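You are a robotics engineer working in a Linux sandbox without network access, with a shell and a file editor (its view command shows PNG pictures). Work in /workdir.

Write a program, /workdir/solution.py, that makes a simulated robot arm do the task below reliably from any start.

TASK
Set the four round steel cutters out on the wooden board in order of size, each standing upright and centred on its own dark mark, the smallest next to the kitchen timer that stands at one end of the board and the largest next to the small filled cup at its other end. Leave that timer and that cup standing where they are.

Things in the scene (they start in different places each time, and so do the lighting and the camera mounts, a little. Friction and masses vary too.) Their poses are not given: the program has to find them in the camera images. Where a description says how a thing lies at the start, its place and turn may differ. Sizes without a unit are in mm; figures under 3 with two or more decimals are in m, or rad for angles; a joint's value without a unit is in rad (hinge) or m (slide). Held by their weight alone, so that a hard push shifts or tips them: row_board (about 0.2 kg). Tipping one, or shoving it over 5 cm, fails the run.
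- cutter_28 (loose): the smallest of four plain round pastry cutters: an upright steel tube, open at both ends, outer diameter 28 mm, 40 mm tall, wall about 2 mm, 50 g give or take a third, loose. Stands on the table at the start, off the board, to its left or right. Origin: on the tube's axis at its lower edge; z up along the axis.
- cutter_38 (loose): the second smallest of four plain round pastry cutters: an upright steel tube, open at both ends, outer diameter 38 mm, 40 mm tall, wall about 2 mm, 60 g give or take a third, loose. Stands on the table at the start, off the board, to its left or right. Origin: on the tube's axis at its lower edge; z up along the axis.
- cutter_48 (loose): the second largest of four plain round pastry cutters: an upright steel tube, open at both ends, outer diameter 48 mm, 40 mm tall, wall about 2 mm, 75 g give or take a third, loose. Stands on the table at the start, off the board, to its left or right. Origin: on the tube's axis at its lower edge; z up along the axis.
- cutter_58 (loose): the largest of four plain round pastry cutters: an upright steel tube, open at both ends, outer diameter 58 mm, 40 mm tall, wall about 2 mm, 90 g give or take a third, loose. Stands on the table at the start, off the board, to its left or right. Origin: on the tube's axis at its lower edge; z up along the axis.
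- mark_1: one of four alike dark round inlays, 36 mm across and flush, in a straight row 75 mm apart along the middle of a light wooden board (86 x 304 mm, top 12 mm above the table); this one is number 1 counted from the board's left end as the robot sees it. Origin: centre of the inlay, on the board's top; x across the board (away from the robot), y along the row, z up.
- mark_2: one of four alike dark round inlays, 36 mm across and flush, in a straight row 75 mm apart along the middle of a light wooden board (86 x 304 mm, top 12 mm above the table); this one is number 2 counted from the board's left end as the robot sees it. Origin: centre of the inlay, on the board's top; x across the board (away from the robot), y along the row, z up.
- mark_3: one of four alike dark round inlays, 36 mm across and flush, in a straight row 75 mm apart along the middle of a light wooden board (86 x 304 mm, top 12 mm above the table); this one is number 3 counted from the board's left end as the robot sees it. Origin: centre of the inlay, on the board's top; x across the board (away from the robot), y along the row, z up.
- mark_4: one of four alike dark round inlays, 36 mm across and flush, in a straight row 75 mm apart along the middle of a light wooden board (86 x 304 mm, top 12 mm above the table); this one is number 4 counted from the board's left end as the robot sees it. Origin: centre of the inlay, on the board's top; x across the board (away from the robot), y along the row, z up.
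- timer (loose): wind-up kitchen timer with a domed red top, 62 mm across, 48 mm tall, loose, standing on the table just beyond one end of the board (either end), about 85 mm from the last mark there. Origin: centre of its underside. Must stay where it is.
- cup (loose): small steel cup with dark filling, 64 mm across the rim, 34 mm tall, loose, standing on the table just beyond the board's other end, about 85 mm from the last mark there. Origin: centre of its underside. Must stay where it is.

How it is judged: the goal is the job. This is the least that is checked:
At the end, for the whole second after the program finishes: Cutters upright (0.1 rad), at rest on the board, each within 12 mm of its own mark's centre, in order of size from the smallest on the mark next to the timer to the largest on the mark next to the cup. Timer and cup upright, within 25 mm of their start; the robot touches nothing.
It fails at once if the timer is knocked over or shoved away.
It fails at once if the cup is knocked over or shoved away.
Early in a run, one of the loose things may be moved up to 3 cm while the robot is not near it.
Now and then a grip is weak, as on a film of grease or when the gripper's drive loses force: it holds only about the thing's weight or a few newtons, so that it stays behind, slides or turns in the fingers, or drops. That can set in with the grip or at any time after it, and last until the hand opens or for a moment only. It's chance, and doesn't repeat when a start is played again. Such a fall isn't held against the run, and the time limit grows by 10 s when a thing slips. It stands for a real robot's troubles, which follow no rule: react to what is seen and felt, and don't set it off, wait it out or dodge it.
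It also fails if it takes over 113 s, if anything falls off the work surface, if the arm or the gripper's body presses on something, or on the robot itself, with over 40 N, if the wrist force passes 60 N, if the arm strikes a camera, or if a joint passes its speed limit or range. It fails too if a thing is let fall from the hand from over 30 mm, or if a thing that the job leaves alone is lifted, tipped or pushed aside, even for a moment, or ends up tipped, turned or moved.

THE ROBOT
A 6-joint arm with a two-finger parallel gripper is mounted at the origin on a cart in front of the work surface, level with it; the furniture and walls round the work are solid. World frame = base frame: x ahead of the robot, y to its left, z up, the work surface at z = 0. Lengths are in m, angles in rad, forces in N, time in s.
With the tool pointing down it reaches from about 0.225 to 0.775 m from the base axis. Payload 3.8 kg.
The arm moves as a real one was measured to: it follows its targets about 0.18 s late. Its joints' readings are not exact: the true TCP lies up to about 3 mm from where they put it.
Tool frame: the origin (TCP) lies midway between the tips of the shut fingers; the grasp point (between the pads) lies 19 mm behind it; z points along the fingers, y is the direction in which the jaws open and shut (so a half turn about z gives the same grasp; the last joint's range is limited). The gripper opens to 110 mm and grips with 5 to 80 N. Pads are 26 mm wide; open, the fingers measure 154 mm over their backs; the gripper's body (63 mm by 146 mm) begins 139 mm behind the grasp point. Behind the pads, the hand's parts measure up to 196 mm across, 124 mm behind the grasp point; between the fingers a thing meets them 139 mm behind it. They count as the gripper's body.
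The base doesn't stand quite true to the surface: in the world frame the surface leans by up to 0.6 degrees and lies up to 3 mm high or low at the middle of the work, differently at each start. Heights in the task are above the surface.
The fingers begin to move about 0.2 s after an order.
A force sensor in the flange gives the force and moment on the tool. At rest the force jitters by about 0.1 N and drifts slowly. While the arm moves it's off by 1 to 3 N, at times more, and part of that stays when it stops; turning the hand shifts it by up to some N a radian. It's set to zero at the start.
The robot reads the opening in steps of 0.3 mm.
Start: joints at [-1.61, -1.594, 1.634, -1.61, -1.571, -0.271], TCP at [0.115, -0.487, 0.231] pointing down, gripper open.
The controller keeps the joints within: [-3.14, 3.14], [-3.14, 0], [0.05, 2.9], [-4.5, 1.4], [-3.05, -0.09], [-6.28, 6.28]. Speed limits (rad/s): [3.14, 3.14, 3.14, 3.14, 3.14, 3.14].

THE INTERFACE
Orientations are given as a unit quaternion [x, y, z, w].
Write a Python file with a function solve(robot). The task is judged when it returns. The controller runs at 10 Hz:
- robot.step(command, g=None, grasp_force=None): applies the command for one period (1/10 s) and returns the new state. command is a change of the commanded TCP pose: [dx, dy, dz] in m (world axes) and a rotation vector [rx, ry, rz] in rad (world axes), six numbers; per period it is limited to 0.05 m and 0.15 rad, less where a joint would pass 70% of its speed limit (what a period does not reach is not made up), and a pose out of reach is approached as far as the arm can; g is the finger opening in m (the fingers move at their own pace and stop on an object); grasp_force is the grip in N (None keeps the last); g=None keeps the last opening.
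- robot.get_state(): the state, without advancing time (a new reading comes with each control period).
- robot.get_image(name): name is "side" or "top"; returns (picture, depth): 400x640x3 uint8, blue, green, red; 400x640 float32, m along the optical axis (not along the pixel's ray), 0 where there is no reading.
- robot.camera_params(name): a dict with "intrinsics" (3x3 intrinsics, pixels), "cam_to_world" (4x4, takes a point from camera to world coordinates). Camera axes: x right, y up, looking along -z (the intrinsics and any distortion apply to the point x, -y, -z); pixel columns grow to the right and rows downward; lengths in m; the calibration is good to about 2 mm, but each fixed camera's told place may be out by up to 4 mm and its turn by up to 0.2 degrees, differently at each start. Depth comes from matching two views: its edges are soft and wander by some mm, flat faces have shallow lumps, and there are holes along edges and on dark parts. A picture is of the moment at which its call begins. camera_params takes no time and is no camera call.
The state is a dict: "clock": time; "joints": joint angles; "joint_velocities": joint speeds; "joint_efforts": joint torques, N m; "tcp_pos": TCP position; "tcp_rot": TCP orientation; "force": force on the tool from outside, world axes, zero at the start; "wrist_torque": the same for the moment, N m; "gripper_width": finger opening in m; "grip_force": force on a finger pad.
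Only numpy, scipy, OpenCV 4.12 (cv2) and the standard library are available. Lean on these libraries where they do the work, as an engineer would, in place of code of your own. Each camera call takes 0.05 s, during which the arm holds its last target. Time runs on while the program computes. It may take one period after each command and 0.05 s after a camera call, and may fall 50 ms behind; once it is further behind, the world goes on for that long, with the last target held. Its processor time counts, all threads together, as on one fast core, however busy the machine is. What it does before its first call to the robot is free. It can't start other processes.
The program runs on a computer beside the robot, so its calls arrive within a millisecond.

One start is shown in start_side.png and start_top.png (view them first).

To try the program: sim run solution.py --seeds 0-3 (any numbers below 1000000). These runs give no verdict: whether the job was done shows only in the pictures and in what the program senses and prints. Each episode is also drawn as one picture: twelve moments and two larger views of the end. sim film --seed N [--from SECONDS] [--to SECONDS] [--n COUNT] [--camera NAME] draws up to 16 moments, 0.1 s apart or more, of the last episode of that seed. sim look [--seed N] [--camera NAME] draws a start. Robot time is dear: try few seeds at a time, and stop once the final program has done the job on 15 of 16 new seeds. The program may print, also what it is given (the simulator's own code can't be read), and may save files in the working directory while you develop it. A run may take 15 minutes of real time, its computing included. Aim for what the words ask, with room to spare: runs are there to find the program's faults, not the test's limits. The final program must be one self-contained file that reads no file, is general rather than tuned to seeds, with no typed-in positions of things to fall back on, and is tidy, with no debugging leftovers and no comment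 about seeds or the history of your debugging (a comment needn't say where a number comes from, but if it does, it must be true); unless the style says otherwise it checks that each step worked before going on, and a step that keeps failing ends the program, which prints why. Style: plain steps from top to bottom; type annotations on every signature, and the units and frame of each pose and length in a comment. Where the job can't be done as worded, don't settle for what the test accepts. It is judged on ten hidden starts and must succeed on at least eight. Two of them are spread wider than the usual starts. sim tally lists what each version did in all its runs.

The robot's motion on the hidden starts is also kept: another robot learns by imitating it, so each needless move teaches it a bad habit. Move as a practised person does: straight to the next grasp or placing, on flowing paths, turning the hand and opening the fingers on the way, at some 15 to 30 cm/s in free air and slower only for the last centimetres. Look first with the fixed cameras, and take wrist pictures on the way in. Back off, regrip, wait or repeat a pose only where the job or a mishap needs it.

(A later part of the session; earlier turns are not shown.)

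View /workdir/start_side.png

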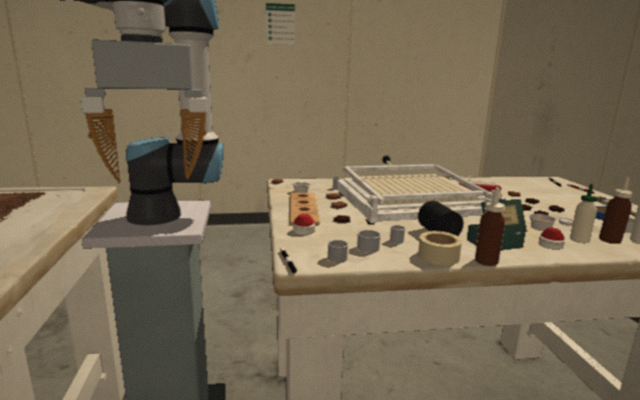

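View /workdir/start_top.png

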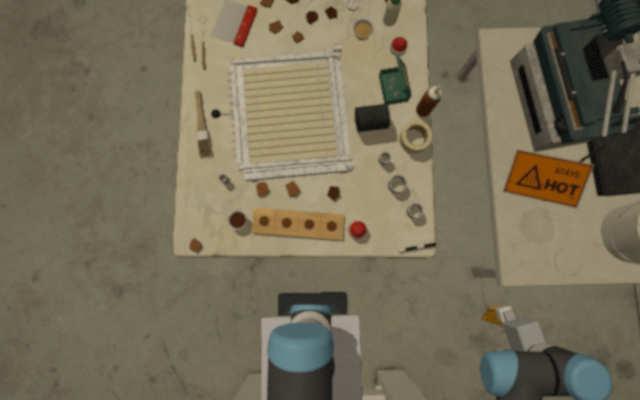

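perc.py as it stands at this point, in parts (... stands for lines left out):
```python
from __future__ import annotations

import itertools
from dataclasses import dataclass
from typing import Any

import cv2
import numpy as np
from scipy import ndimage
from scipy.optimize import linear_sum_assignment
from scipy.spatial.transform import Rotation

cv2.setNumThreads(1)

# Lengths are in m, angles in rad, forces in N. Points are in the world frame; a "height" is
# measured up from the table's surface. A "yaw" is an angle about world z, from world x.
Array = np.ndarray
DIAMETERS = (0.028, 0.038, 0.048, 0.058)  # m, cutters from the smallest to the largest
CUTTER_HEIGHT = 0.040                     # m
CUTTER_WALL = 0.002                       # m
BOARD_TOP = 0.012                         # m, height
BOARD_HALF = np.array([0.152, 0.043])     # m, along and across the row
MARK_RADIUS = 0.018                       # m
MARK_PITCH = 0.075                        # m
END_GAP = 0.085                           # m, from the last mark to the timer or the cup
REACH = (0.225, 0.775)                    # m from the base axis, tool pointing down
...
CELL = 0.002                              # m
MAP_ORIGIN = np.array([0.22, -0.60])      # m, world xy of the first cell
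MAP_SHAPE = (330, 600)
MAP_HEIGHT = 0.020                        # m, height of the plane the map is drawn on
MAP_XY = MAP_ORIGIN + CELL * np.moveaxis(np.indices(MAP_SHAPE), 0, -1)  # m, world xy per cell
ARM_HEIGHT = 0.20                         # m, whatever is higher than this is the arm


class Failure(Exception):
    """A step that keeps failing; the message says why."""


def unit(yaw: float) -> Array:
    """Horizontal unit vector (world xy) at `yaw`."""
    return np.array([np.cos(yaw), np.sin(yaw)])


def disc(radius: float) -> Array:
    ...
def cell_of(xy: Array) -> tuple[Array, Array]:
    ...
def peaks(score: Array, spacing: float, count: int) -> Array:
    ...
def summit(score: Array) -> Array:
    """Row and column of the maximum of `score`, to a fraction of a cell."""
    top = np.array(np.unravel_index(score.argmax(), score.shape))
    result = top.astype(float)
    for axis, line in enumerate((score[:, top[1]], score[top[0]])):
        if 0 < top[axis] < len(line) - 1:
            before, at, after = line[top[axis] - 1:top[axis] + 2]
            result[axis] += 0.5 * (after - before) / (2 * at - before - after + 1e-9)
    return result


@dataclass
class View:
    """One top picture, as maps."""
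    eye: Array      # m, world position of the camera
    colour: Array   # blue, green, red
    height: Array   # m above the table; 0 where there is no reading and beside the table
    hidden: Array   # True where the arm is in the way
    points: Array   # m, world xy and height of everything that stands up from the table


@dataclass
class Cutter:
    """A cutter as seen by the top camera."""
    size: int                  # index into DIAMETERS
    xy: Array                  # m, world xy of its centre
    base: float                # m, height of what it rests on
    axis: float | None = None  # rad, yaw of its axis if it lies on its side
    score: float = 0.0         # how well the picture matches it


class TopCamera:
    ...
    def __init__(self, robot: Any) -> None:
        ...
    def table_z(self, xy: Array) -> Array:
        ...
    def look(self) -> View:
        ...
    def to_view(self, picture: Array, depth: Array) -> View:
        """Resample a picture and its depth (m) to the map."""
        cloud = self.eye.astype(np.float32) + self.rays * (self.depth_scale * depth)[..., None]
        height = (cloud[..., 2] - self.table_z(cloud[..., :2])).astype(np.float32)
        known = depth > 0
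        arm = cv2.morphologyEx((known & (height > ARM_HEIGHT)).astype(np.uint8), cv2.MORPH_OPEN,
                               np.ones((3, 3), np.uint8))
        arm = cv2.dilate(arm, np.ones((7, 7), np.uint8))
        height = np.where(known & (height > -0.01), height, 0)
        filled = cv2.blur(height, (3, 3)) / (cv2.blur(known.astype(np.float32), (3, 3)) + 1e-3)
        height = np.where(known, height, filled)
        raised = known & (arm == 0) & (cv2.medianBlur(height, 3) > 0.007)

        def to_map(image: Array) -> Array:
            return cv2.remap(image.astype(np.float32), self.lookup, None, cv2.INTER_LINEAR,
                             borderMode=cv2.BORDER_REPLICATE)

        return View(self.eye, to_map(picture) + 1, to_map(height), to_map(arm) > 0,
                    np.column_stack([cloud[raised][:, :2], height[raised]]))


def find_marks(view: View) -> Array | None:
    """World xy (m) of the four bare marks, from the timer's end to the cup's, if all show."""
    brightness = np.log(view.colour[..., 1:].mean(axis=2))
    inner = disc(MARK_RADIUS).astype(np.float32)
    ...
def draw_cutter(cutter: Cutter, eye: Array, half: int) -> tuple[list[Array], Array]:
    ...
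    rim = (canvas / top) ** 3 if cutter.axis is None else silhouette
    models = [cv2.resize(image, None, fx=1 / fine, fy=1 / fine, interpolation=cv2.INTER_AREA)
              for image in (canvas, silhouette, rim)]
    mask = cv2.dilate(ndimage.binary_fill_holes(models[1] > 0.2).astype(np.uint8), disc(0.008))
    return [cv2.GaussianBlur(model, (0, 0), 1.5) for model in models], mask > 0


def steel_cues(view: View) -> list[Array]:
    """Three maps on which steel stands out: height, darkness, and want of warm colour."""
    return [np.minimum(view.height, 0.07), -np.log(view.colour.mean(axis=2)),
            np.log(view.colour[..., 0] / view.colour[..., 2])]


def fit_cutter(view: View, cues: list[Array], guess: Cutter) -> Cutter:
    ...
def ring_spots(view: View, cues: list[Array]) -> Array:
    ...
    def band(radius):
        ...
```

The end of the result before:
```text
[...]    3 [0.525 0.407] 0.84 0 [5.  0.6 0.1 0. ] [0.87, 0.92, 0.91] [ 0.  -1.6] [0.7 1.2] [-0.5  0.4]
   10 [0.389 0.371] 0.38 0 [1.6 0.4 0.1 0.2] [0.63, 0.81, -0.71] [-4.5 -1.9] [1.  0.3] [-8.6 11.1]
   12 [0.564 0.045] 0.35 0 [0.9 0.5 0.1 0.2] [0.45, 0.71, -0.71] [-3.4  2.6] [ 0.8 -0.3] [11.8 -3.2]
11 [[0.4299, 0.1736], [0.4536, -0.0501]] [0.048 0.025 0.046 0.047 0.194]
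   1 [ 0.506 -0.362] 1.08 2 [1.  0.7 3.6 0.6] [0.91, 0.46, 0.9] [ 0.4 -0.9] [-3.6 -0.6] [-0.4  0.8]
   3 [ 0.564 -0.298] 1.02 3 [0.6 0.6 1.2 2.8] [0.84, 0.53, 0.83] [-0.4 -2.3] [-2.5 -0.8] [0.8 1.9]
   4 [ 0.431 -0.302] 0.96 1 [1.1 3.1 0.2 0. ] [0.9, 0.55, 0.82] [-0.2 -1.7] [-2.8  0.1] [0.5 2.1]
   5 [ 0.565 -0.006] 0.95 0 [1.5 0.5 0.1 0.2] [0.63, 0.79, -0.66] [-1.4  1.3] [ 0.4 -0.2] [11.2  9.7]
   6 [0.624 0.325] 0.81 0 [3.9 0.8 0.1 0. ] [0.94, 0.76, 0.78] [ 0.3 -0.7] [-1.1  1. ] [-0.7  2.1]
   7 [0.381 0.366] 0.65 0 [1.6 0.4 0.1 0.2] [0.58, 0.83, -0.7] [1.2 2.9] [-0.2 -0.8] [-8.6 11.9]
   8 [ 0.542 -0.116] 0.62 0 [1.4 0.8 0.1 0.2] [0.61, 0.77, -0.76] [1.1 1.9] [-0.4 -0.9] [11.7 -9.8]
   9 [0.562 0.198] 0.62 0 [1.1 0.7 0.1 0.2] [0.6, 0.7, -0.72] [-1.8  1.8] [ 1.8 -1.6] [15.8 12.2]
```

```bash
cd /workdir; python3 - <<'E'
s=open('perc.py').read()
s=s.replace("from scipy.spatial.transform","from scipy.spatial import ConvexHull\nfrom scipy.spatial.transform")
s=s[:s.index('def steel_cues')]
s=s.replace("""    points: Array   # m, world xy and height of everything that stands up from the table
""","""    points: Array   # m, world xy and height of everything that stands up from the table

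    @cached_property
    def cues(self) -> list[Array]:
        \"\"\"Three maps on which steel stands out: height, darkness, and want of warm colour.\"\"\"
        return [np.minimum(self.height, 0.07), -np.log(self.colour.sum(axis=2)),
                np.log(self.colour[..., 0] / self.colour[..., 2])]

    def shows(self, xy: Array, radius: float) -> bool:
        \"\"\"Whether the arm is out of the way within `radius` (m) of world `xy` (m).\"\"\"
        rim = xy + radius * unit(np.linspace(0, 2 * np.pi, 12)).T
        return not self.hidden[cell_of(np.vstack([xy, rim]))].any()
""").replace("from typing import Any","from functools import cached_property\nfrom typing import Any, Callable")
s=s.replace("""        return View(self.eye, to_map(picture) + 1, to_map(height), to_map(arm) > 0,
                    np.column_stack([cloud[raised][:, :2], height[raised]]))
""","""        # The fingers are too low to be told by their height: blank the map round the tool's axis.
        hidden = (to_map(arm) > 0).astype(np.uint8)
        state = self.robot.get_state()
        tool = state["tcp_pos"] + Rotation.from_quat(state["tcp_rot"]).apply([[0, 0, 0], [0, 0, -0.2]])
        tool = self.eye[:2] + (tool - self.eye)[:, :2] * (MAP_HEIGHT - self.eye[2]) / (tool - self.eye)[:, 2:]
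        tip, body = np.rint((tool - MAP_ORIGIN) / CELL).astype(int)[:, ::-1].tolist()
        cv2.line(hidden, tip, body, 1, round((state["gripper_width"] + 0.07) / CELL))
        points = np.column_stack([cloud[raised][:, :2], height[raised]])
        return View(self.eye, to_map(picture) + 1, to_map(height), hidden > 0, points)
""")
s+='''def fit_cutter(view: View, guess: Cutter) -> Cutter:
    """Slide a drawn cutter over the view, up to 1 cm from the guess, to where it fits best."""
    half, slide = 26, 5  # cells
    row, column = cell_of(guess.xy)
    centre = MAP_XY[row, column]
    models, mask = draw_cutter(replace(guess, xy=centre), view.eye, half)
    matches = []
    for cue, model in zip(view.cues, models):
        patch = cv2.getRectSubPix(cue, (2 * (half + slide) + 1,) * 2, (float(column), float(row)))
        windows = np.lib.stride_tricks.sliding_window_view(patch, mask.shape)[:, :, mask]
        windows = windows - windows.mean(axis=2, keepdims=True)
        pattern = model[mask] - model[mask].mean()
        matches.append(windows @ pattern / (np.linalg.norm(windows, axis=2) * np.linalg.norm(pattern) + 1e-9))
    # Each cue counts by how well it fits, so shadows or glare that spoil one leave the others.
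    score = -np.log(1 - np.clip(matches, 0, 0.98) ** 2).sum(axis=0)
    brown = matches[2].flat[score.argmax()] < -0.4
    return replace(guess, xy=centre + CELL * (summit(score) - slide), score=0.0 if brown else float(score.max()))


def ring_spots(view: View) -> Array:
    """World xy (m) of the places within reach that look most like a standing cutter."""
    height, dark, cool = (cv2.resize(cue, None, fx=0.5, fy=0.5, interpolation=cv2.INTER_AREA)
                          for cue in view.cues)
    steel = np.minimum(height, 0.04) / 0.02 + dark / 0.8 + cool / 0.3
    from_centre = 2 * CELL * np.hypot(*(np.indices((23, 23)) - 11))  # m
    score = np.zeros_like(steel)
    for diameter in DIAMETERS:
        bands = [np.exp(-0.5 * ((from_centre - diameter / 2 - beyond) / 0.003) ** 2)
                 for beyond in (-0.013, -0.001, 0.011)]
        inside, wall, outside = (band / band.sum() for band in bands)
        grey = cv2.filter2D(cool, -1, wall - outside) > -0.06
        score = np.maximum(score, grey * cv2.filter2D(steel, -1, wall - (inside + outside) / 2))
    score = cv2.resize(score, MAP_SHAPE[::-1])
    tall = cv2.dilate((cv2.blur(view.height, (5, 5)) > 0.065).astype(np.uint8), disc(0.014)) > 0
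    score[tall | view.hidden | (np.linalg.norm(MAP_XY, axis=2) > REACH[1])] = 0
    return peaks(score, 0.024, 12)


class Scene:
    """What is known of the work: marks, cutters and obstacles, as the top camera places them."""

    def __init__(self, robot: Any) -> None:
        self.camera = TopCamera(robot)
        self.cutters: dict[int, Cutter] = {}  # by size; lost ones and the one in the hand are left out
        self.clutter = np.empty((0, 3))       # m, world xy and height of the other things
        view = self.camera.first
        for _ in range(3):
            self.marks = find_marks(view)     # m, world xy, by the size of the cutter due there
            if self.marks is not None:
                break
            view = self.camera.look()
        else:
            raise Failure("the four marks of the board cannot be found")
        self.update(view)

    def height_under(self, xy: Array) -> float:
        """Height (m) of what a cutter at world `xy` (m) rests on: the board or the table."""
        along = (self.marks[3] - self.marks[0]) / (3 * MARK_PITCH)
        offset = np.array([along, [-along[1], along[0]]]) @ (xy - self.marks.mean(axis=0))
        return BOARD_TOP if (abs(offset) < BOARD_HALF).all() else 0.0

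    def track(self, view: View, size: int) -> None:
        """Measure a known cutter afresh if it is in view; forget it if it is no longer there."""
        known = self.cutters[size]
        if view.shows(known.xy, DIAMETERS[size] / 2 + 0.008):
            seen = fit_cutter(view, known)
            if seen.score > GOOD_MATCH and np.abs(seen.xy - known.xy).max() < 0.008:
                self.cutters[size] = seen
            else:
                del self.cutters[size]

    def search(self, view: View, sizes: list[int]) -> None:
        """Look all over the view for standing cutters of these sizes."""
        spots = [xy for xy in ring_spots(view)
                 if all(np.linalg.norm(xy - other.xy) > 0.02 for other in self.cutters.values())]
        fits = [[fit_cutter(view, Cutter(size, xy, self.height_under(xy))) for xy in spots] for size in sizes]
        for i, j in zip(*linear_sum_assignment([[-fit.score for fit in row] for row in fits])):
            if fits[i][j].score > FAIR_MATCH:
                self.cutters[sizes[i]] = fits[i][j]

    def update(self, view: View, held: int | None = None) -> None:
        """Take in a view; `held` is the size of the cutter in the hand."""
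        for size in list(self.cutters):
            self.track(view, size)
        missing = [size for size in range(4) if size not in self.cutters and size != held]
        if missing:
            self.search(view, missing)
        unseen = cv2.dilate(view.hidden.astype(np.uint8), np.ones((15, 15), np.uint8)) > 0
        fresh = view.points[(np.linalg.norm(view.points[:, :2], axis=1) < REACH[1] + 0.2)
                            & (view.points[:, 0] > MAP_ORIGIN[0])]
        for cutter in self.cutters.values():
            fresh = fresh[np.linalg.norm(fresh[:, :2] - cutter.xy, axis=1) > DIAMETERS[cutter.size] / 2 + 0.012]
        self.clutter = np.vstack([self.clutter[unseen[cell_of(self.clutter[:, :2])]],
                                  fresh[~unseen[cell_of(fresh[:, :2])]]])

    def obstacles(self, but: int | None = None) -> Array:
        """World xy and height (m) of points on top of all things, but for the cutter of one size."""
        circle = unit(np.linspace(0, 2 * np.pi, 24)).T
        rims = [np.column_stack([cutter.xy + DIAMETERS[size] / 2 * circle,
                                 np.full(len(circle), cutter.base + CUTTER_HEIGHT)])
                for size, cutter in self.cutters.items() if size != but]
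        return np.vstack([self.clutter, *rims])


def orientation(pose: Array) -> Rotation:
    """World orientation of the tool at a hand pose."""
    return Rotation.from_euler("ZY", [pose[3] - np.pi / 2, np.pi + pose[4]])


def clearance(pose: Array, opening: float, obstacles: Array) -> float:
    """Least distance (m) from the hand at `pose`, open by `opening` (m), to obstacle points."""
    local = orientation(pose).inv().apply(obstacles - pose[:3])  # m, tool frame
    local[:, :2] = abs(local[:, :2])
    # Half thickness, half width and front end of the fingertips, fingers, body and wrist.
    parts = np.array([[0.013, opening / 2 + 0.014, 0.0], [0.015, opening / 2 + 0.024, -0.045],
                      [0.034, 0.098, -0.140], [0.065, 0.098, -0.230]])  # m, tool frame
    return float(np.linalg.norm(np.maximum(local[:, None] - parts, 0), axis=2).min(initial=1.0))


def choose_yaws(scene: Scene, cutter: Cutter, now: float) -> tuple[float, float]:
    """Yaws of the jaws (rad) for picking and for placing: clear of other things, and with little
    turning from the yaw `now`."""
    yaws = np.radians(np.arange(-100, 101, 10))
    obstacles = scene.obstacles(but=cutter.size)
    crowding = []
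    for xy, base in ((cutter.xy, cutter.base), (scene.marks[cutter.size], BOARD_TOP)):
        near = obstacles[(np.linalg.norm(obstacles[:, :2] - xy, axis=1) < 0.13) & (obstacles[:, 2] > base + 0.008)]
        room = np.array([clearance(np.array([*xy, base + TIP_HEIGHT, yaw, 0]), opening_for(cutter.size), near)
                         for yaw in yaws])
        crowding.append(np.maximum(1 - room / 0.02, 0) ** 2 * 10)
    cost = (crowding[0] + 0.5 * abs(yaws - now))[:, None] + crowding[1] + abs(yaws[:, None] - yaws)
    pick, place = np.unravel_index(cost.argmin(), cost.shape)
    return float(yaws[pick]), float(yaws[place])


def opening_for(size: int) -> float:
    """Finger opening (m) for coming down round a cutter or letting go of it."""
    return DIAMETERS[size] + 2 * FINGER_GAP


def arch(start: Array, goal: Array, obstacles: Array, half: Array, headroom: float) -> list[Array]:
    """Hand poses of a low arch from above `start` to above `goal`. It keeps the fingertips
    `headroom` (m) above whatever comes within `half` (m, along and across the jaws) of the TCP,
    and bends round things that are too tall to be worth climbing over."""
    share = np.linspace(0, 1, 25)
    line = start + np.outer(share, goal - start)
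    way = goal[:2] - start[:2]
    sideways = np.array([-way[1], way[0]]) / (np.linalg.norm(way) + 1e-9)
    margin = 0.16  # m
    obstacles = obstacles[((obstacles[:, :2] > line[:, :2].min(axis=0) - margin)
                           & (obstacles[:, :2] < line[:, :2].max(axis=0) + margin)).all(axis=1)]
    routes = []
    for bend in (0.0, 0.03, -0.03, 0.06, -0.06):  # m
        route = line.copy()
        route[:, :2] += np.outer(4 * share * (1 - share) * bend, sideways)
        for pose in route:
            local = (obstacles[:, :2] - pose[:2]) @ np.array([unit(pose[3]), unit(pose[3] + np.pi / 2)]).T
            below = np.linalg.norm(np.maximum(abs(local) - half, 0), axis=1) < 0.014
            pose[2] = obstacles[below, 2].max(initial=BOARD_TOP) + headroom
        routes.append(route)
        if route[:, 2].max() < 0.07 + headroom:
            break
    else:
        route = routes[0]
    route[[0, -1], 2] = np.maximum(route[[0, -1], 2], [start[2], goal[2]])
    hull = ConvexHull(np.vstack([np.column_stack([share, route[:, 2]]), [[0, -1], [1, -1]]])).vertices
    top = np.sort(hull[hull < len(share)])
    route[:, 2] = np.interp(share, share[top], route[top, 2])
    return list(route)


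class Arm:
    """Moves the hand along smooth paths."""

    def __init__(self, robot: Any, scene: Scene) -> None:
        self.robot = robot
        self.table_z = scene.camera.table_z
        self.shift = np.zeros(2)  # m, world xy: from where the camera sees a thing to where the arm finds it
        self.state = robot.get_state()
        self.position = np.array(self.state["tcp_pos"])           # m, world, commanded
        self.rotation = Rotation.from_quat(self.state["tcp_rot"])  # world, commanded
        jaws = self.rotation.apply([0, 1, 0])
        self.pose = np.array([*self.position[:2], self.position[2] - self.table_z(self.position[:2]),
                              np.arctan2(jaws[1], jaws[0]), 0.0])  # hand pose, commanded

    def step(self, pose: Array, opening: float | None = None) -> None:
        """Command a hand pose, and a finger opening (m), for one period."""
        position = np.array([*(pose[:2] + self.shift), pose[2] + self.table_z(pose[:2])])
        rotation = orientation(pose)
        change = np.concatenate([position - self.position, (rotation * self.rotation.inv()).as_rotvec()])
        self.state = self.robot.step(change, g=opening, grasp_force=GRIP_FORCE)
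        self.pose, self.position, self.rotation = pose, position, rotation

    def follow(self, legs: list[tuple[Array, float]]) -> Iterator[Array]:
        """Hand poses, one per period, through waypoints each reached at its own speed (m/s), with
        the corners rounded and a soft start and stop."""
        poses = np.array([self.pose] + [pose for pose, _ in legs])
        moves = np.diff(poses, axis=0)
        times = np.maximum(np.linalg.norm(moves[:, :3], axis=1) / [speed for _, speed in legs],
                           np.linalg.norm(moves[:, 3:], axis=1) / TURN_SPEED)
        times = np.concatenate([[0], np.cumsum(times + 1e-6)])
        delays = np.linspace(0, ROUNDING, 16)  # s
        for now in np.arange(PERIOD, times[-1] + ROUNDING + 0.7 * PERIOD, PERIOD):
            yield np.array([np.interp(now - delays, times, column).mean() for column in poses.T])
        
def raised(pose, by):
    return pose + [0, 0, by, 0, 0]

def next_size(scene, arm, todo):
    def length(order):
        stops=[arm.pose[:2]]
        for size in order: stops+=[scene.cutters[size].xy, scene.marks[size]]
        return np.linalg.norm(np.diff(stops,axis=0),axis=1).sum()
    return min(itertools.permutations(todo),key=length)[0]

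def solve(robot):
    scene=Scene(robot); arm=Arm(robot,scene)
    print({k:(c.xy.round(3),round(c.score,1)) for k,c in scene.cutters.items()})
    todo=[0,1,2,3]
    while todo:
        size=next_size(scene,arm,[s for s in todo if s in scene.cutters]); todo.remove(size)
        c=scene.cutters[size]
        a,b=choose_yaws(scene,c,arm.pose[3])
        g=np.array([*c.xy,c.base+TIP_HEIGHT,a,0]); w=opening_for(size)
        legs=[(p,FREE_SPEED) for p in arch(arm.pose,g,scene.obstacles(),np.array([w/2+.015,.013]),.028)]
        legs+=[(raised(g,.012),.15),(g,.08)]
        looked=False
        for p in arm.follow(legs):
            arm.step(p,w if p[2]>.07 else None)
            if not looked and np.linalg.norm(p[:2]-g[:2])<.15:
                looked=True; v=scene.camera.look(); print(' shows',v.shows(c.xy,DIAMETERS[size]/2+.008))
        arm.step(g,0.0)
        del scene.cutters[size]
        scene.update(scene.camera.look(),size)
        for k in range(15):
            arm.step(g)
            if arm.state['grip_force']>GRIP_FORCE/2: break
        print(size,'yaws',a,b,'width',arm.state['gripper_width'],k,arm.state['clock'],(arm.state['tcp_pos']-arm.position).round(4))
        print('  ',{k:((c.xy-scene.marks[k]).round(4),round(c.score,1)) for k,c in scene.cutters.items()})
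        m=np.array([*scene.marks[size],BOARD_TOP+TIP_HEIGHT,b,0]); r=DIAMETERS[size]/2
        legs=[(p,FREE_SPEED) for p in arch(arm.pose,m,scene.obstacles(),np.array([r+.012,r]),TIP_HEIGHT+.028)]
        legs+=[(raised(m,.008),.15),(raised(m,-.002),.04)]
        for p in arm.follow(legs): arm.step(p)
        for k in range(3): arm.step(p)
        arm.step(p,w)
        scene.cutters[size]=Cutter(size,m[:2],BOARD_TOP)
        scene.update(scene.camera.look())
        for k in range(2): arm.step(p)
    g=np.array([.27,arm.pose[1],.14,arm.pose[3],0])
    for p in arm.follow([(p,FREE_SPEED) for p in arch(arm.pose,g,scene.obstacles(),np.array([w/2+.015,.013]),.028)]): arm.step(p)
    arm.step(p)
    scene.update(scene.camera.look())
    print('end',{k:((c.xy-scene.marks[k]).round(4),round(c.score,1)) for k,c in scene.cutters.items()})
'''
s=s.replace("import dataclass","import dataclass, replace").replace("Any, Callable","Any, Callable, Iterator")
s=s.replace('''

class Failure''','''
GOOD_MATCH = 1.6
FAIR_MATCH = 1.4
PERIOD = 0.1
ROUNDING = 0.3
FREE_SPEED = 0.27
TURN_SPEED = 1.1
TIP_HEIGHT = 0.011
FINGER_GAP = 0.013
GRIP_FORCE = 15.0


class Failure''',1)
open('first.py','w').write(s)
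E
cat > wrap.txt <<'E'


import pickle as _pk, os as _os, traceback as _tb
class _Rec:
    def __init__(s,r): s.r=r; s.log=[]; s.im=[]
    def step(s,c,g=None,grasp_force=None):
        st=s.r.step(c,g=g,grasp_force=grasp_force); s.log.append((np.array(c),g,st)); return st
    def get_state(s): return s.r.get_state()
    def camera_params(s,n): return s.r.camera_params(n)
    def get_image(s,n):
        st=s.r.get_state(); x=s.r.get_image(n); s.im.append((n,st,x)); return x
_solve=solve
def solve(robot):
    r=_Rec(robot)
    try: _solve(r)
    except Exception: print(_tb.format_exc())
    finally:
        k=len(_os.listdir('/workdir/logs')); print('log',k)
        _pk.dump(dict(log=r.log,im=r.im,top_p=robot.camera_params('top'),side_p=robot.camera_params('side')),open(f'/workdir/logs/{k:03d}.pkl','wb'))
E
mkdir -p logs; cat first.py wrap.txt > dev.py; time sim run dev.py --seeds 0-2
```

```text
seed 0: ran (24.4 s, 0.1 s of it while the program computed)
  peaks (forces smoothed over 0.04 s; joint_speed as a share of its limit): {'wrist_N': 23.45, 'joint_speed': 0.43}
  printed:
    {0: (array([ 0.473, -0.424]), 1.7), 1: (array([ 0.57 , -0.155]), 4.4), 2: (array([ 0.578, -0.254]), 4.7), 3: (array([0.537, 0.27 ]), 4.4)}
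     shows True
    0 yaws 0.17453292519943295 0.17453292519943295 width 0.025911999999999998 1 2.85 [-0.     -0.      0.0001]
       {1: (array([ 0.1205, -0.1904]), 4.4), 2: (array([ 0.1442, -0.3623]), 4.9), 3: (array([0.1202, 0.0887]), 4.4)}
     shows True
    1 yaws 1.3962634015954636 0.17453292519943295 width 0.03634 1 8.4 [ 0.     -0.      0.0002]
       {2: (array([ 0.1445, -0.3623]), 5.4), 3: (array([0.1208, 0.0887]), 4.7), 0: (array([ 0.0019, -0.0005]), 3.1)}
     shows True
    2 yaws 0.8726646259971648 -0.3490658503988659 width 0.046135999999999996 1 13.65 [ 0.     -0.      0.0001]
       {3: (array([0.1204, 0.0887]), 4.6), 0: (array([ 0.0014, -0.0007]), 3.3), 1: (array([ 0.0038, -0.0027]), 2.7)}
     shows False
    3 yaws 1.0471975511965976 1.0471975511965976 width 0.056248 1 19.5 [0.     0.     0.0001]
       {0: (array([ 0.0015, -0.0012]), 2.9), 1: (array([ 0.003 , -0.0019]), 2.7), 2: (array([0., 0.]), 0.0)}
    end {0: (array([ 0.0013, -0.0004]), 3.5), 1: (array([ 0.0026, -0.0025]), 2.2), 2: (array([ 0.0055, -0.0001]), 2.4), 3: (array([-0.002 , -0.0004]), 1.7)}
    log 1
seed 1: ran (25.07 s, 0.17 s of it while the program computed)
  peaks (forces smoothed over 0.04 s; joint_speed as a share of its limit): {'wrist_N': 29.1, 'joint_speed': 0.26}
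  printed:
    {0: (array([0.58 , 0.323]), 4.4), 1: (array([ 0.453, -0.379]), 4.0), 2: (array([ 0.574, -0.336]), 3.8), 3: (array([ 0.516, -0.251]), 3.6)}
     shows True
    1 yaws 0.5235987755982988 0.5235987755982988 width 0.03634 1 2.7667 [-0.     -0.      0.0002]
       {0: (array([0.1328, 0.3828]), 4.5), 2: (array([ 0.1523, -0.4249]), 4.5), 3: (array([ 0.1078, -0.4146]), 3.8)}
     shows True
    3 yaws -0.3490658503988659 -0.3490658503988659 width 0.055931999999999996 1 8.275 [ 0.     -0.      0.0002]
       {2: (array([ 0.1519, -0.4252]), 4.1), 1: (array([ 0.0006, -0.004 ]), 2.5), 0: (array([0.1238, 0.3639]), 4.4)}
     shows False
    0 yaws -0.3490658503988659 -0.3490658503988659 width 0.024964 1 13.725 [0.     0.     0.0002]
       {2: (array([ 0.1517, -0.4252]), 4.0), 1: (array([ 0.    , -0.0047]), 2.4), 3: (array([0., 0.]), 0.0)}
     shows False
    2 yaws 0.0 0.0 width 0.045503999999999996 1 19.275 [-0.     -0.0001  0.0002]
       {1: (array([-0.0001, -0.0034]), 2.1), 3: (array([-0.002 ,  0.0009]), 2.1), 0: (array([-0.0033,  0.0013]), 2.3)}
    end {1: (array([ 0.0003, -0.0041]), 2.4), 3: (array([-0.0016,  0.0013]), 2.0), 0: (array([-0.0039,  0.0017]), 2.4), 2: (array([-0.0022, -0.0037]), 2.1)}
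    log 0
seed 2: ran (24.49 s, 0.19 s of it while the program computed)
  peaks (forces smoothed over 0.04 s; joint_speed as a share of its limit): {'wrist_N': 22.76, 'joint_speed': 0.44}
  printed:
    {0: (array([ 0.525, -0.398]), 3.3), 1: (array([0.548, 0.328]), 3.4), 2: (array([ 0.476, -0.252]), 2.9), 3: (array([ 0.602, -0.274]), 2.7)}
     shows True
    0 yaws 0.17453292519943295 0.17453292519943295 width 0.025911999999999998 1 3.0417 [ 0.0001 -0.0001  0.0003]
       {1: (array([0.0339, 0.3276]), 2.8), 3: (array([ 0.1252, -0.42  ]), 2.8), 2: (array([-0.0116, -0.2972]), 3.4)}
     shows True
    3 yaws 0.5235987755982988 0.5235987755982988 width 0.055616 1 8.0917 [ 0.     -0.      0.0002]
       {1: (array([0.0335, 0.3277]), 3.0), 2: (array([-0.0116, -0.2972]), 3.4), 0: (array([0.002 , 0.0005]), 3.1)}
     shows False
    1 yaws -0.5235987755982988 0.0 width 0.035708 1 13.6417 [0.     0.     0.0002]
       {2: (array([-0.0106, -0.2971]), 3.4), 0: (array([ 0.0046, -0.0005]), 2.5), 3: (array([0., 0.]), 0.0)}
     shows False
    2 yaws -0.17453292519943295 -0.17453292519943295 width 0.046135999999999996 1 18.6917 [ 0.     -0.      0.0002]
       {0: (array([ 0.0024, -0.0003]), 3.2), 3: (array([ 0.0025, -0.0031]), 1.9), 1: (array([ 0.0034, -0.0044]), 2.7)}
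    end {0: (array([ 0.0044, -0.0019]), 2.8), 3: (array([ 0.0015, -0.0023]), 1.9), 1: (array([ 0.0025, -0.0043]), 2.6), 2: (array([ 0.0042, -0.0005]), 2.2)}
    log 2
seed 0 drawn, picture: /workdir/pics/film_15_0.png
seed 1 drawn, picture: /workdir/pics/film_15_1.png
seed 2 drawn, picture: /workdir/pics/film_15_2.png
3 run

real	1m47.083s
user	0m0.051s
sys	0m0.009s
```

View /workdir/pics/film_15_0.png

```bash
cd /workdir; cat > lg.py <<'E'
import pickle,sys,numpy as np,cv2
np.set_printoptions(suppress=True,linewidth=200)
def L(k): return pickle.load(open(f'logs/{k:03d}.pkl','rb'))
def trace(d,a,b):
    p=d['im'][0][1]['tcp_pos'].copy()
    for c,g,s in d['log']:
        p=p+c[:3]
        if a<=s['clock']<=b: print('%.2f'%s['clock'],(p*1e3).round(1),(s['tcp_pos']*1e3).round(1),g and round(g,3),'w%.1f'%(s['gripper_width']*1e3),'gf%.1f'%s['grip_force'],s['force'].round(1))
def sheet(d,name,n=3,z=2):
    ims=[]
    for nm,s,(im,dep) in d['im']:
        if nm!='top': continue
        x=cv2.resize(im[120:300,150:470],None,fx=z,fy=z,interpolation=cv2.INTER_CUBIC);cv2.putText(x,'%.1f'%s['clock'],(5,20),0,.7,(255,255,255),2);ims.append(x)
    while len(ims)%n: ims.append(ims[0]*0)
    cv2.imwrite(name,np.vstack([np.hstack(ims[i:i+n]) for i in range(0,len(ims),n)]))
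if __name__=='__main__':
    d=L(int(sys.argv[1]))
    if len(sys.argv)>2: trace(d,float(sys.argv[2]),float(sys.argv[3]))
    sheet(d,'pics/sheet.png')
E
python3 lg.py 0 0 9
```

View /workdir/pics/sheet.png

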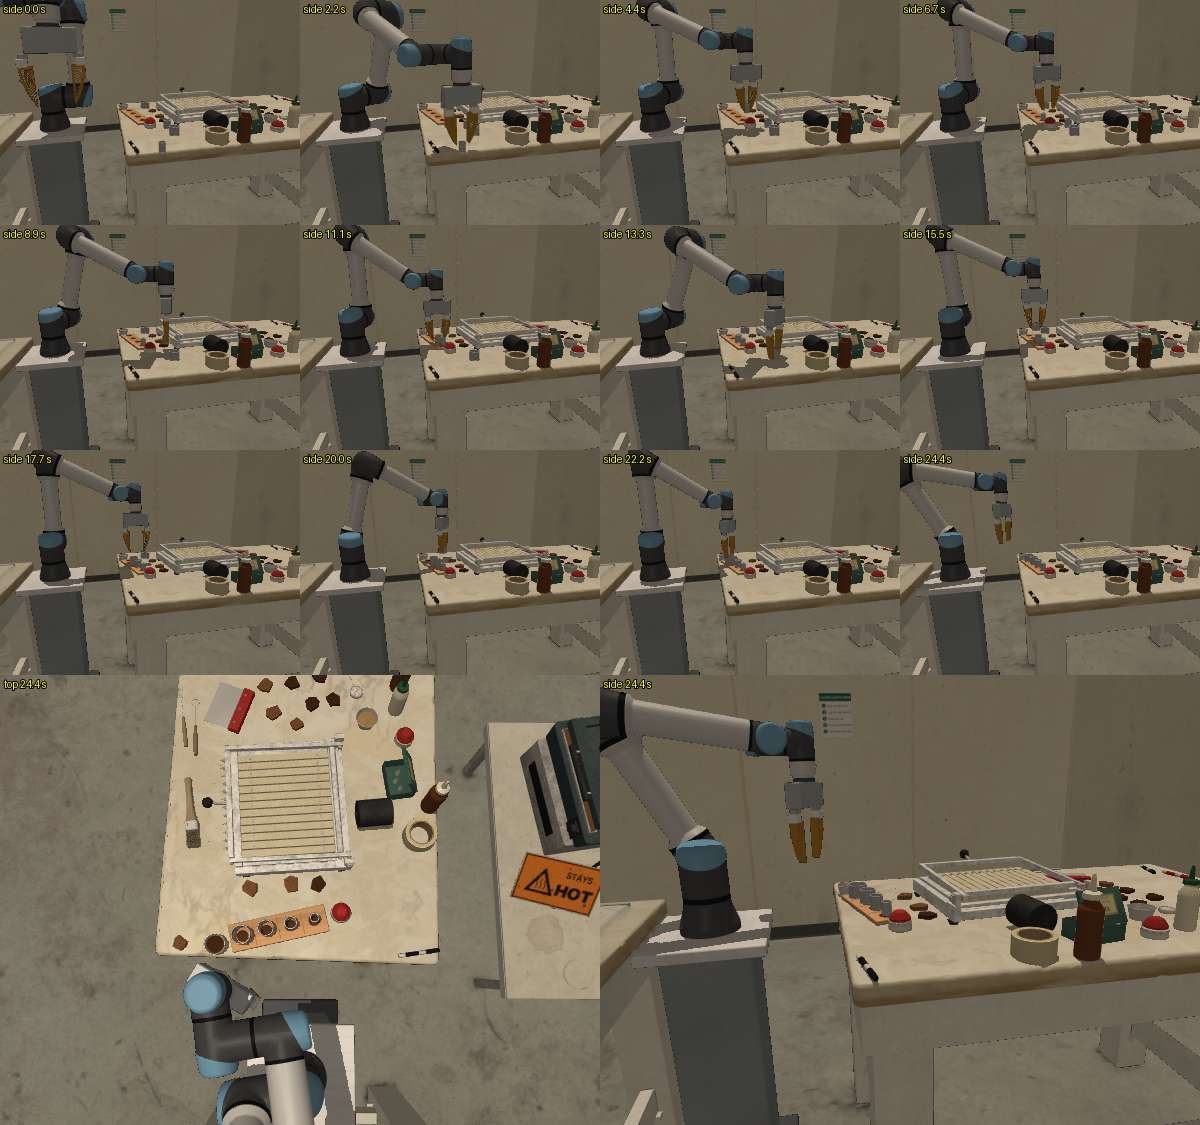

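```text
0.27 [ 119.3 -485.2  229. ] [ 115.2 -486.6  231. ] 0.064 w110.6 gf0.0 [-0.5  0.4  0.1]
0.37 [ 131.  -481.5  223.3] [ 117.8 -485.8  229.7] 0.064 w110.6 gf0.0 [-0.7 -0.2  0.1]
0.47 [ 150.  -475.4  214.1] [ 125.6 -483.4  225.9] 0.064 w84.7 gf0.0 [-0.9  0.3  1.3]
0.57 [ 173.4 -467.9  202.8] [ 139.8 -479.1  219.1] 0.064 w66.7 gf0.0 [-0.   0.7  1.7]
0.67 [ 196.8 -460.5  191.5] [ 159.2 -473.1  209.7] 0.064 w64.5 gf0.0 [-0.8  0.5 -0.6]
0.77 [ 220.3 -453.   180.2] [ 181.3 -466.2  199.1] 0.064 w64.1 gf0.0 [0.6 1.1 0.2]
0.87 [ 243.7 -445.5  168.8] [ 204.3 -459.   188. ] 0.064 w64.1 gf0.0 [-0.   0.8 -0.4]
0.97 [ 267.1 -438.   157.5] [ 227.5 -451.6  176.8] 0.064 w64.1 gf0.0 [0.6 0.8 0.3]
1.07 [ 290.5 -430.5  146.2] [ 250.9 -444.1  165.5] 0.064 w64.1 gf0.0 [-0.2  0.4 -0. ]
1.17 [ 314.  -423.1  134.9] [ 274.3 -436.7  154.2] 0.064 w64.1 gf0.0 [-0.4  0.7 -0.5]
1.32 [ 337.4 -415.6  123.6] [ 304.8 -426.6  139.4] 0.064 w64.1 gf0.0 [0.  0.3 1.2]
1.42 [ 360.8 -408.1  112.3] [ 323.7 -420.7  130.3] 0.064 w64.1 gf0.0 [ 0.6  1.  -0. ]
1.52 [ 384.2 -400.6  100.9] [ 345.4 -413.9  119.9] 0.064 w64.1 gf0.0 [0.4 0.3 0.5]
1.62 [ 407.7 -393.1   89.6] [ 368.2 -406.7  108.9] 0.064 w64.1 gf0.0 [-0.   2.5 -0.3]
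1.72 [ 429.4 -386.2   78. ] [ 391.3 -399.3   97.7] 0.064 w64.1 gf0.0 [ 0.2  0.8 -0. ]
1.82 [ 444.3 -381.5   65.4] [ 413.4 -392.1   86.3] None w64.1 gf0.0 [1.2 1.6 0.7]
1.92 [ 451.8 -379.1   51.6] [ 431.5 -386.2   74.1] None w64.1 gf0.0 [1.6 1.4 0.8]
2.02 [ 452.8 -378.7   37.2] [ 443.6 -382.1   60.9] None w64.1 gf0.0 [ 1.6  1.8 -0.2]
2.12 [ 452.8 -378.7   24.8] [ 449.6 -380.    47.1] None w64.1 gf0.0 [ 1.3  1.1 -0.1]
2.22 [ 452.8 -378.7   16.2] [ 451.8 -379.2   34.1] None w64.1 gf0.0 [ 1.7  1.  -0.3]
2.32 [ 452.8 -378.7   12.1] [ 452.4 -378.8   23.5] None w64.1 gf0.0 [ 1.3  1.7 -0.1]
2.42 [ 452.8 -378.7   10.8] [ 452.6 -378.7   16.6] None w64.1 gf0.0 [1.  1.2 0.2]
2.52 [ 452.8 -378.7   10.8] [ 452.7 -378.7   13. ] 0.0 w64.1 gf0.0 [0.5 1.3 0. ]
2.67 [ 452.8 -378.7   10.8] [ 452.8 -378.7   11.2] None w55.0 gf0.0 [0.9 1.3 0. ]
2.77 [ 452.8 -378.7   10.8] [ 452.8 -378.8   11. ] None w36.3 gf15.0 [0.5 1.8 1.5]
2.87 [ 452.8 -378.7   15.9] [ 452.8 -378.7   11.2] None w36.3 gf15.0 [ 0.7  2.  -1. ]
2.97 [ 452.7 -377.2   28.1] [ 452.6 -378.5   14. ] None w36.3 gf15.0 [ 0.5  1.2 -1.4]
3.07 [ 452.3 -368.    42.9] [ 452.6 -377.2   21.9] None w36.3 gf15.0 [ 0.4  0.4 -1.4]
3.17 [ 451.5 -350.7   56.3] [ 452.5 -371.8   33.8] None w36.3 gf15.0 [ 0.7 -0.3 -1. ]
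3.27 [ 450.3 -325.8   63.8] [ 452.  -359.5   46.7] None w36.3 gf15.0 [ 0.7 -0.2 -0.4]
3.37 [ 449.1 -299.6   70.2] [ 451.4 -340.3   57.2] None w36.3 gf15.0 [ 0.4  0.6 -0.4]
3.47 [ 447.8 -273.3   76.1] [ 450.4 -316.6   65.2] None w36.3 gf15.0 [ 1.4  0.8 -0.5]
3.57 [ 446.6 -246.9   81.3] [ 449.4 -291.1   71.9] None w36.3 gf15.0 [ 0.4  0.4 -1.5]
3.67 [ 445.3 -220.3   85.8] [ 448.2 -265.    77.7] None w36.3 gf15.0 [ 0.7  1.1 -0.8]
3.77 [ 444.1 -193.6   89.1] [ 447.  -238.6   82.6] None w36.3 gf15.0 [ 1.   1.8 -1.1]
3.87 [ 442.8 -166.8   91.1] [ 445.8 -211.9   86.6] None w36.3 gf15.0 [ 0.6  1.2 -1.1]
3.97 [ 441.5 -139.9   90.9] [ 444.6 -185.2   89.3] None w36.3 gf15.0 [ 0.9  1.1 -1.9]
4.07 [ 440.3 -113.2   88.1] [ 443.4 -158.4   90.3] None w36.3 gf15.0 [ 1.7  2.3 -0.1]
4.17 [439.  -86.7  83.6] [ 442.1 -131.7   89.2] None w36.3 gf15.0 [ 0.6  1.1 -0.2]
4.27 [437.8 -60.4  77.9] [ 440.9 -105.1   86. ] None w36.3 gf15.0 [ 1.4  0.9 -0.2]
4.37 [436.6 -34.1  72. ] [439.6 -78.7  81.3] None w36.3 gf15.0 [1.6 0.4 1.2]
4.47 [435.4 -10.   65.4] [438.4 -52.5  75.8] None w36.3 gf15.0 [ 0.9  1.4 -0.8]
4.57 [434.7   6.1  56. ] [437.2 -27.8  69.6] None w36.3 gf15.0 [ 1.9  1.8 -0. ]
4.67 [434.3  13.9  44.7] [436.   -8.   61.5] None w36.3 gf15.0 [ 1.5  2.1 -0.6]
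4.77 [434.2  14.8  34.4] [435.2   5.   51.8] None w36.3 gf15.0 [ 1.2  2.7 -0.1]
4.87 [434.2  14.8  27.2] [434.6  11.3  41.7] None w36.3 gf15.0 [ 1.4  1.7 -0.6]
4.97 [434.2  14.8  23.9] [434.3  13.6  33.2] None w36.3 gf15.0 [ 0.9  0.5 -1. ]
5.07 [434.2  14.8  22.1] [434.2  14.4  27.5] None w36.3 gf15.0 [ 0.8  0.9 -0.6]
5.17 [434.2  14.8  21.6] [434.2  14.7  24.2] None w36.3 gf15.0 [ 0.9  1.7 -0.2]
5.27 [434.2  14.8  21.6] [434.2  14.7  22.6] None w36.3 gf15.0 [-0.4  2.2  6.4]
5.37 [434.2  14.8  21.6] [434.6  14.6  22.3] None w36.3 gf15.0 [-1.1  2.2 11.7]
5.47 [434.2  14.8  21.6] [434.7  14.6  22.2] None w36.3 gf15.0 [-2.1  2.1 13. ]
5.57 [434.2  14.8  21.6] [434.8  14.6  22.2] 0.064 w36.3 gf15.0 [-1.8  2.2 13.7]
5.78 [434.2  14.8  21.6] [434.3  14.8  21.6] None w58.5 gf0.0 [0.7 1.3 0.7]
5.88 [434.2  14.8  21.6] [434.3  14.8  21.6] None w63.2 gf0.0 [0.8 0.7 0.6]
5.97 [434.2  14.8  26.6] [434.2  14.8  21.9] None w63.8 gf0.0 [0.2 1.  0.1]
6.08 [434.2  14.8  40.1] [434.1  14.8  24.9] None w63.8 gf0.0 [ 1.3  1.  -0.4]
6.17 [435.3  11.4  58.5] [434.2  14.5  33.5] None w64.1 gf0.0 [ 0.5  1.6 -1.2]
6.28 [438.8   0.   73.6] [435.2  12.3  47.5] 0.084 w64.1 gf0.0 [ 0.7  2.  -0.4]
6.38 [444.8 -19.5  80.1] [437.8   5.   62.3] 0.084 w64.1 gf0.0 [-0.4  2.9  0.4]
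6.47 [452.7 -45.   80.3] [442.4  -9.2  72.8] 0.084 w80.3 gf0.0 [1.7 2.2 0.1]
6.58 [460.6 -70.8  80.1] [448.8 -29.5  77.8] 0.084 w83.4 gf0.0 [-0.4  2.1  1. ]
6.67 [468.6 -96.6  80. ] [456.2 -53.3  79.5] 0.084 w84.1 gf0.0 [-0.3  0.2 -0. ]
6.78 [ 476.5 -122.4   79.9] [463.9 -78.4  80. ] 0.084 w84.1 gf0.0 [-0.5  1.4 -0.4]
6.92 [ 484.5 -148.1   79.4] [ 474.  -111.9   80. ] 0.084 w84.1 gf0.0 [-0.9  1.4 -0.1]
7.03 [ 492.4 -173.9   77.9] [ 480.4 -132.7   79.8] 0.084 w84.1 gf0.0 [-1.2  0.8  0.4]
7.12 [ 500.3 -199.5   75.3] [ 487.9 -156.5   78.9] 0.084 w84.1 gf0.0 [-1.5  0.8  1.3]
7.22 [ 507.8 -223.7   71. ] [ 495.6 -181.4   77. ] 0.084 w84.1 gf0.0 [-1.4 -1.  -0.9]
7.33 [ 513.1 -240.7   63.3] [ 503.1 -205.8   73.6] None w84.1 gf0.0 [-1.8 -1.6  0.7]
7.42 [ 515.8 -249.7   52.2] [ 509.1 -226.2   67.7] None w84.1 gf0.0 [-2.  -1.6  0.6]
7.53 [ 516.3 -251.2   38.3] [ 513.2 -240.2   58.7] None w84.1 gf0.0 [-2.5 -1.9  0.3]
7.62 [ 516.3 -251.2   25.6] [ 515.2 -247.2   47. ] None w84.1 gf0.0 [-1.8 -1.3 -0. ]
7.72 [ 516.3 -251.2   16.6] [ 516.  -250.    34.6] None w84.1 gf0.0 [-1.5 -1.1  0.4]
7.83 [ 516.3 -251.2   12.1] [ 516.2 -250.8   24. ] None w84.1 gf0.0 [-2.7  0.2  0.5]
7.92 [ 516.3 -251.2   10.5] [ 516.2 -251.    16.9] None w84.1 gf0.0 [-2.7 -1.1 -0.1]
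8.03 [ 516.3 -251.2   10.5] [ 516.2 -251.1   12.9] 0.0 w84.1 gf0.0 [-2.3 -0.2 -0.1]
8.18 [ 516.3 -251.2   10.5] [ 516.3 -251.2   11. ] None w74.9 gf0.0 [-2.  -0.   0.9]
8.28 [ 516.3 -251.2   10.5] [ 516.3 -251.3   10.7] None w55.9 gf15.0 [-3.1  0.2  2.5]
8.38 [ 516.3 -251.2   15.6] [ 516.3 -251.2   10.9] None w55.9 gf15.0 [-2.6 -0.4 -0.5]
8.47 [ 516.  -250.    28.5] [ 516.1 -251.    13.7] None w55.9 gf15.0 [-1.9 -0.5 -2. ]
8.57 [ 514.2 -242.9   47. ] [ 515.8 -250.    22.1] None w55.9 gf15.0 [-1.8 -1.4 -2.9]
8.68 [ 510.7 -229.4   67.4] [ 514.9 -245.8   36.3] None w55.9 gf15.0 [-2.3 -1.9 -2.2]
8.78 [ 505.5 -209.1   81.9] [ 512.7 -236.3   53.9] None w55.9 gf15.0 [-1.8 -2.  -1.1]
8.88 [ 499.5 -185.9   90.6] [ 508.9 -220.7   70.3] None w55.9 gf15.0 [-2.1 -2.  -0.3]
8.97 [ 493.1 -160.9   94. ] [ 503.9 -200.5   82.5] None w55.9 gf15.0 [-2.5 -1.2 -0.2]
```

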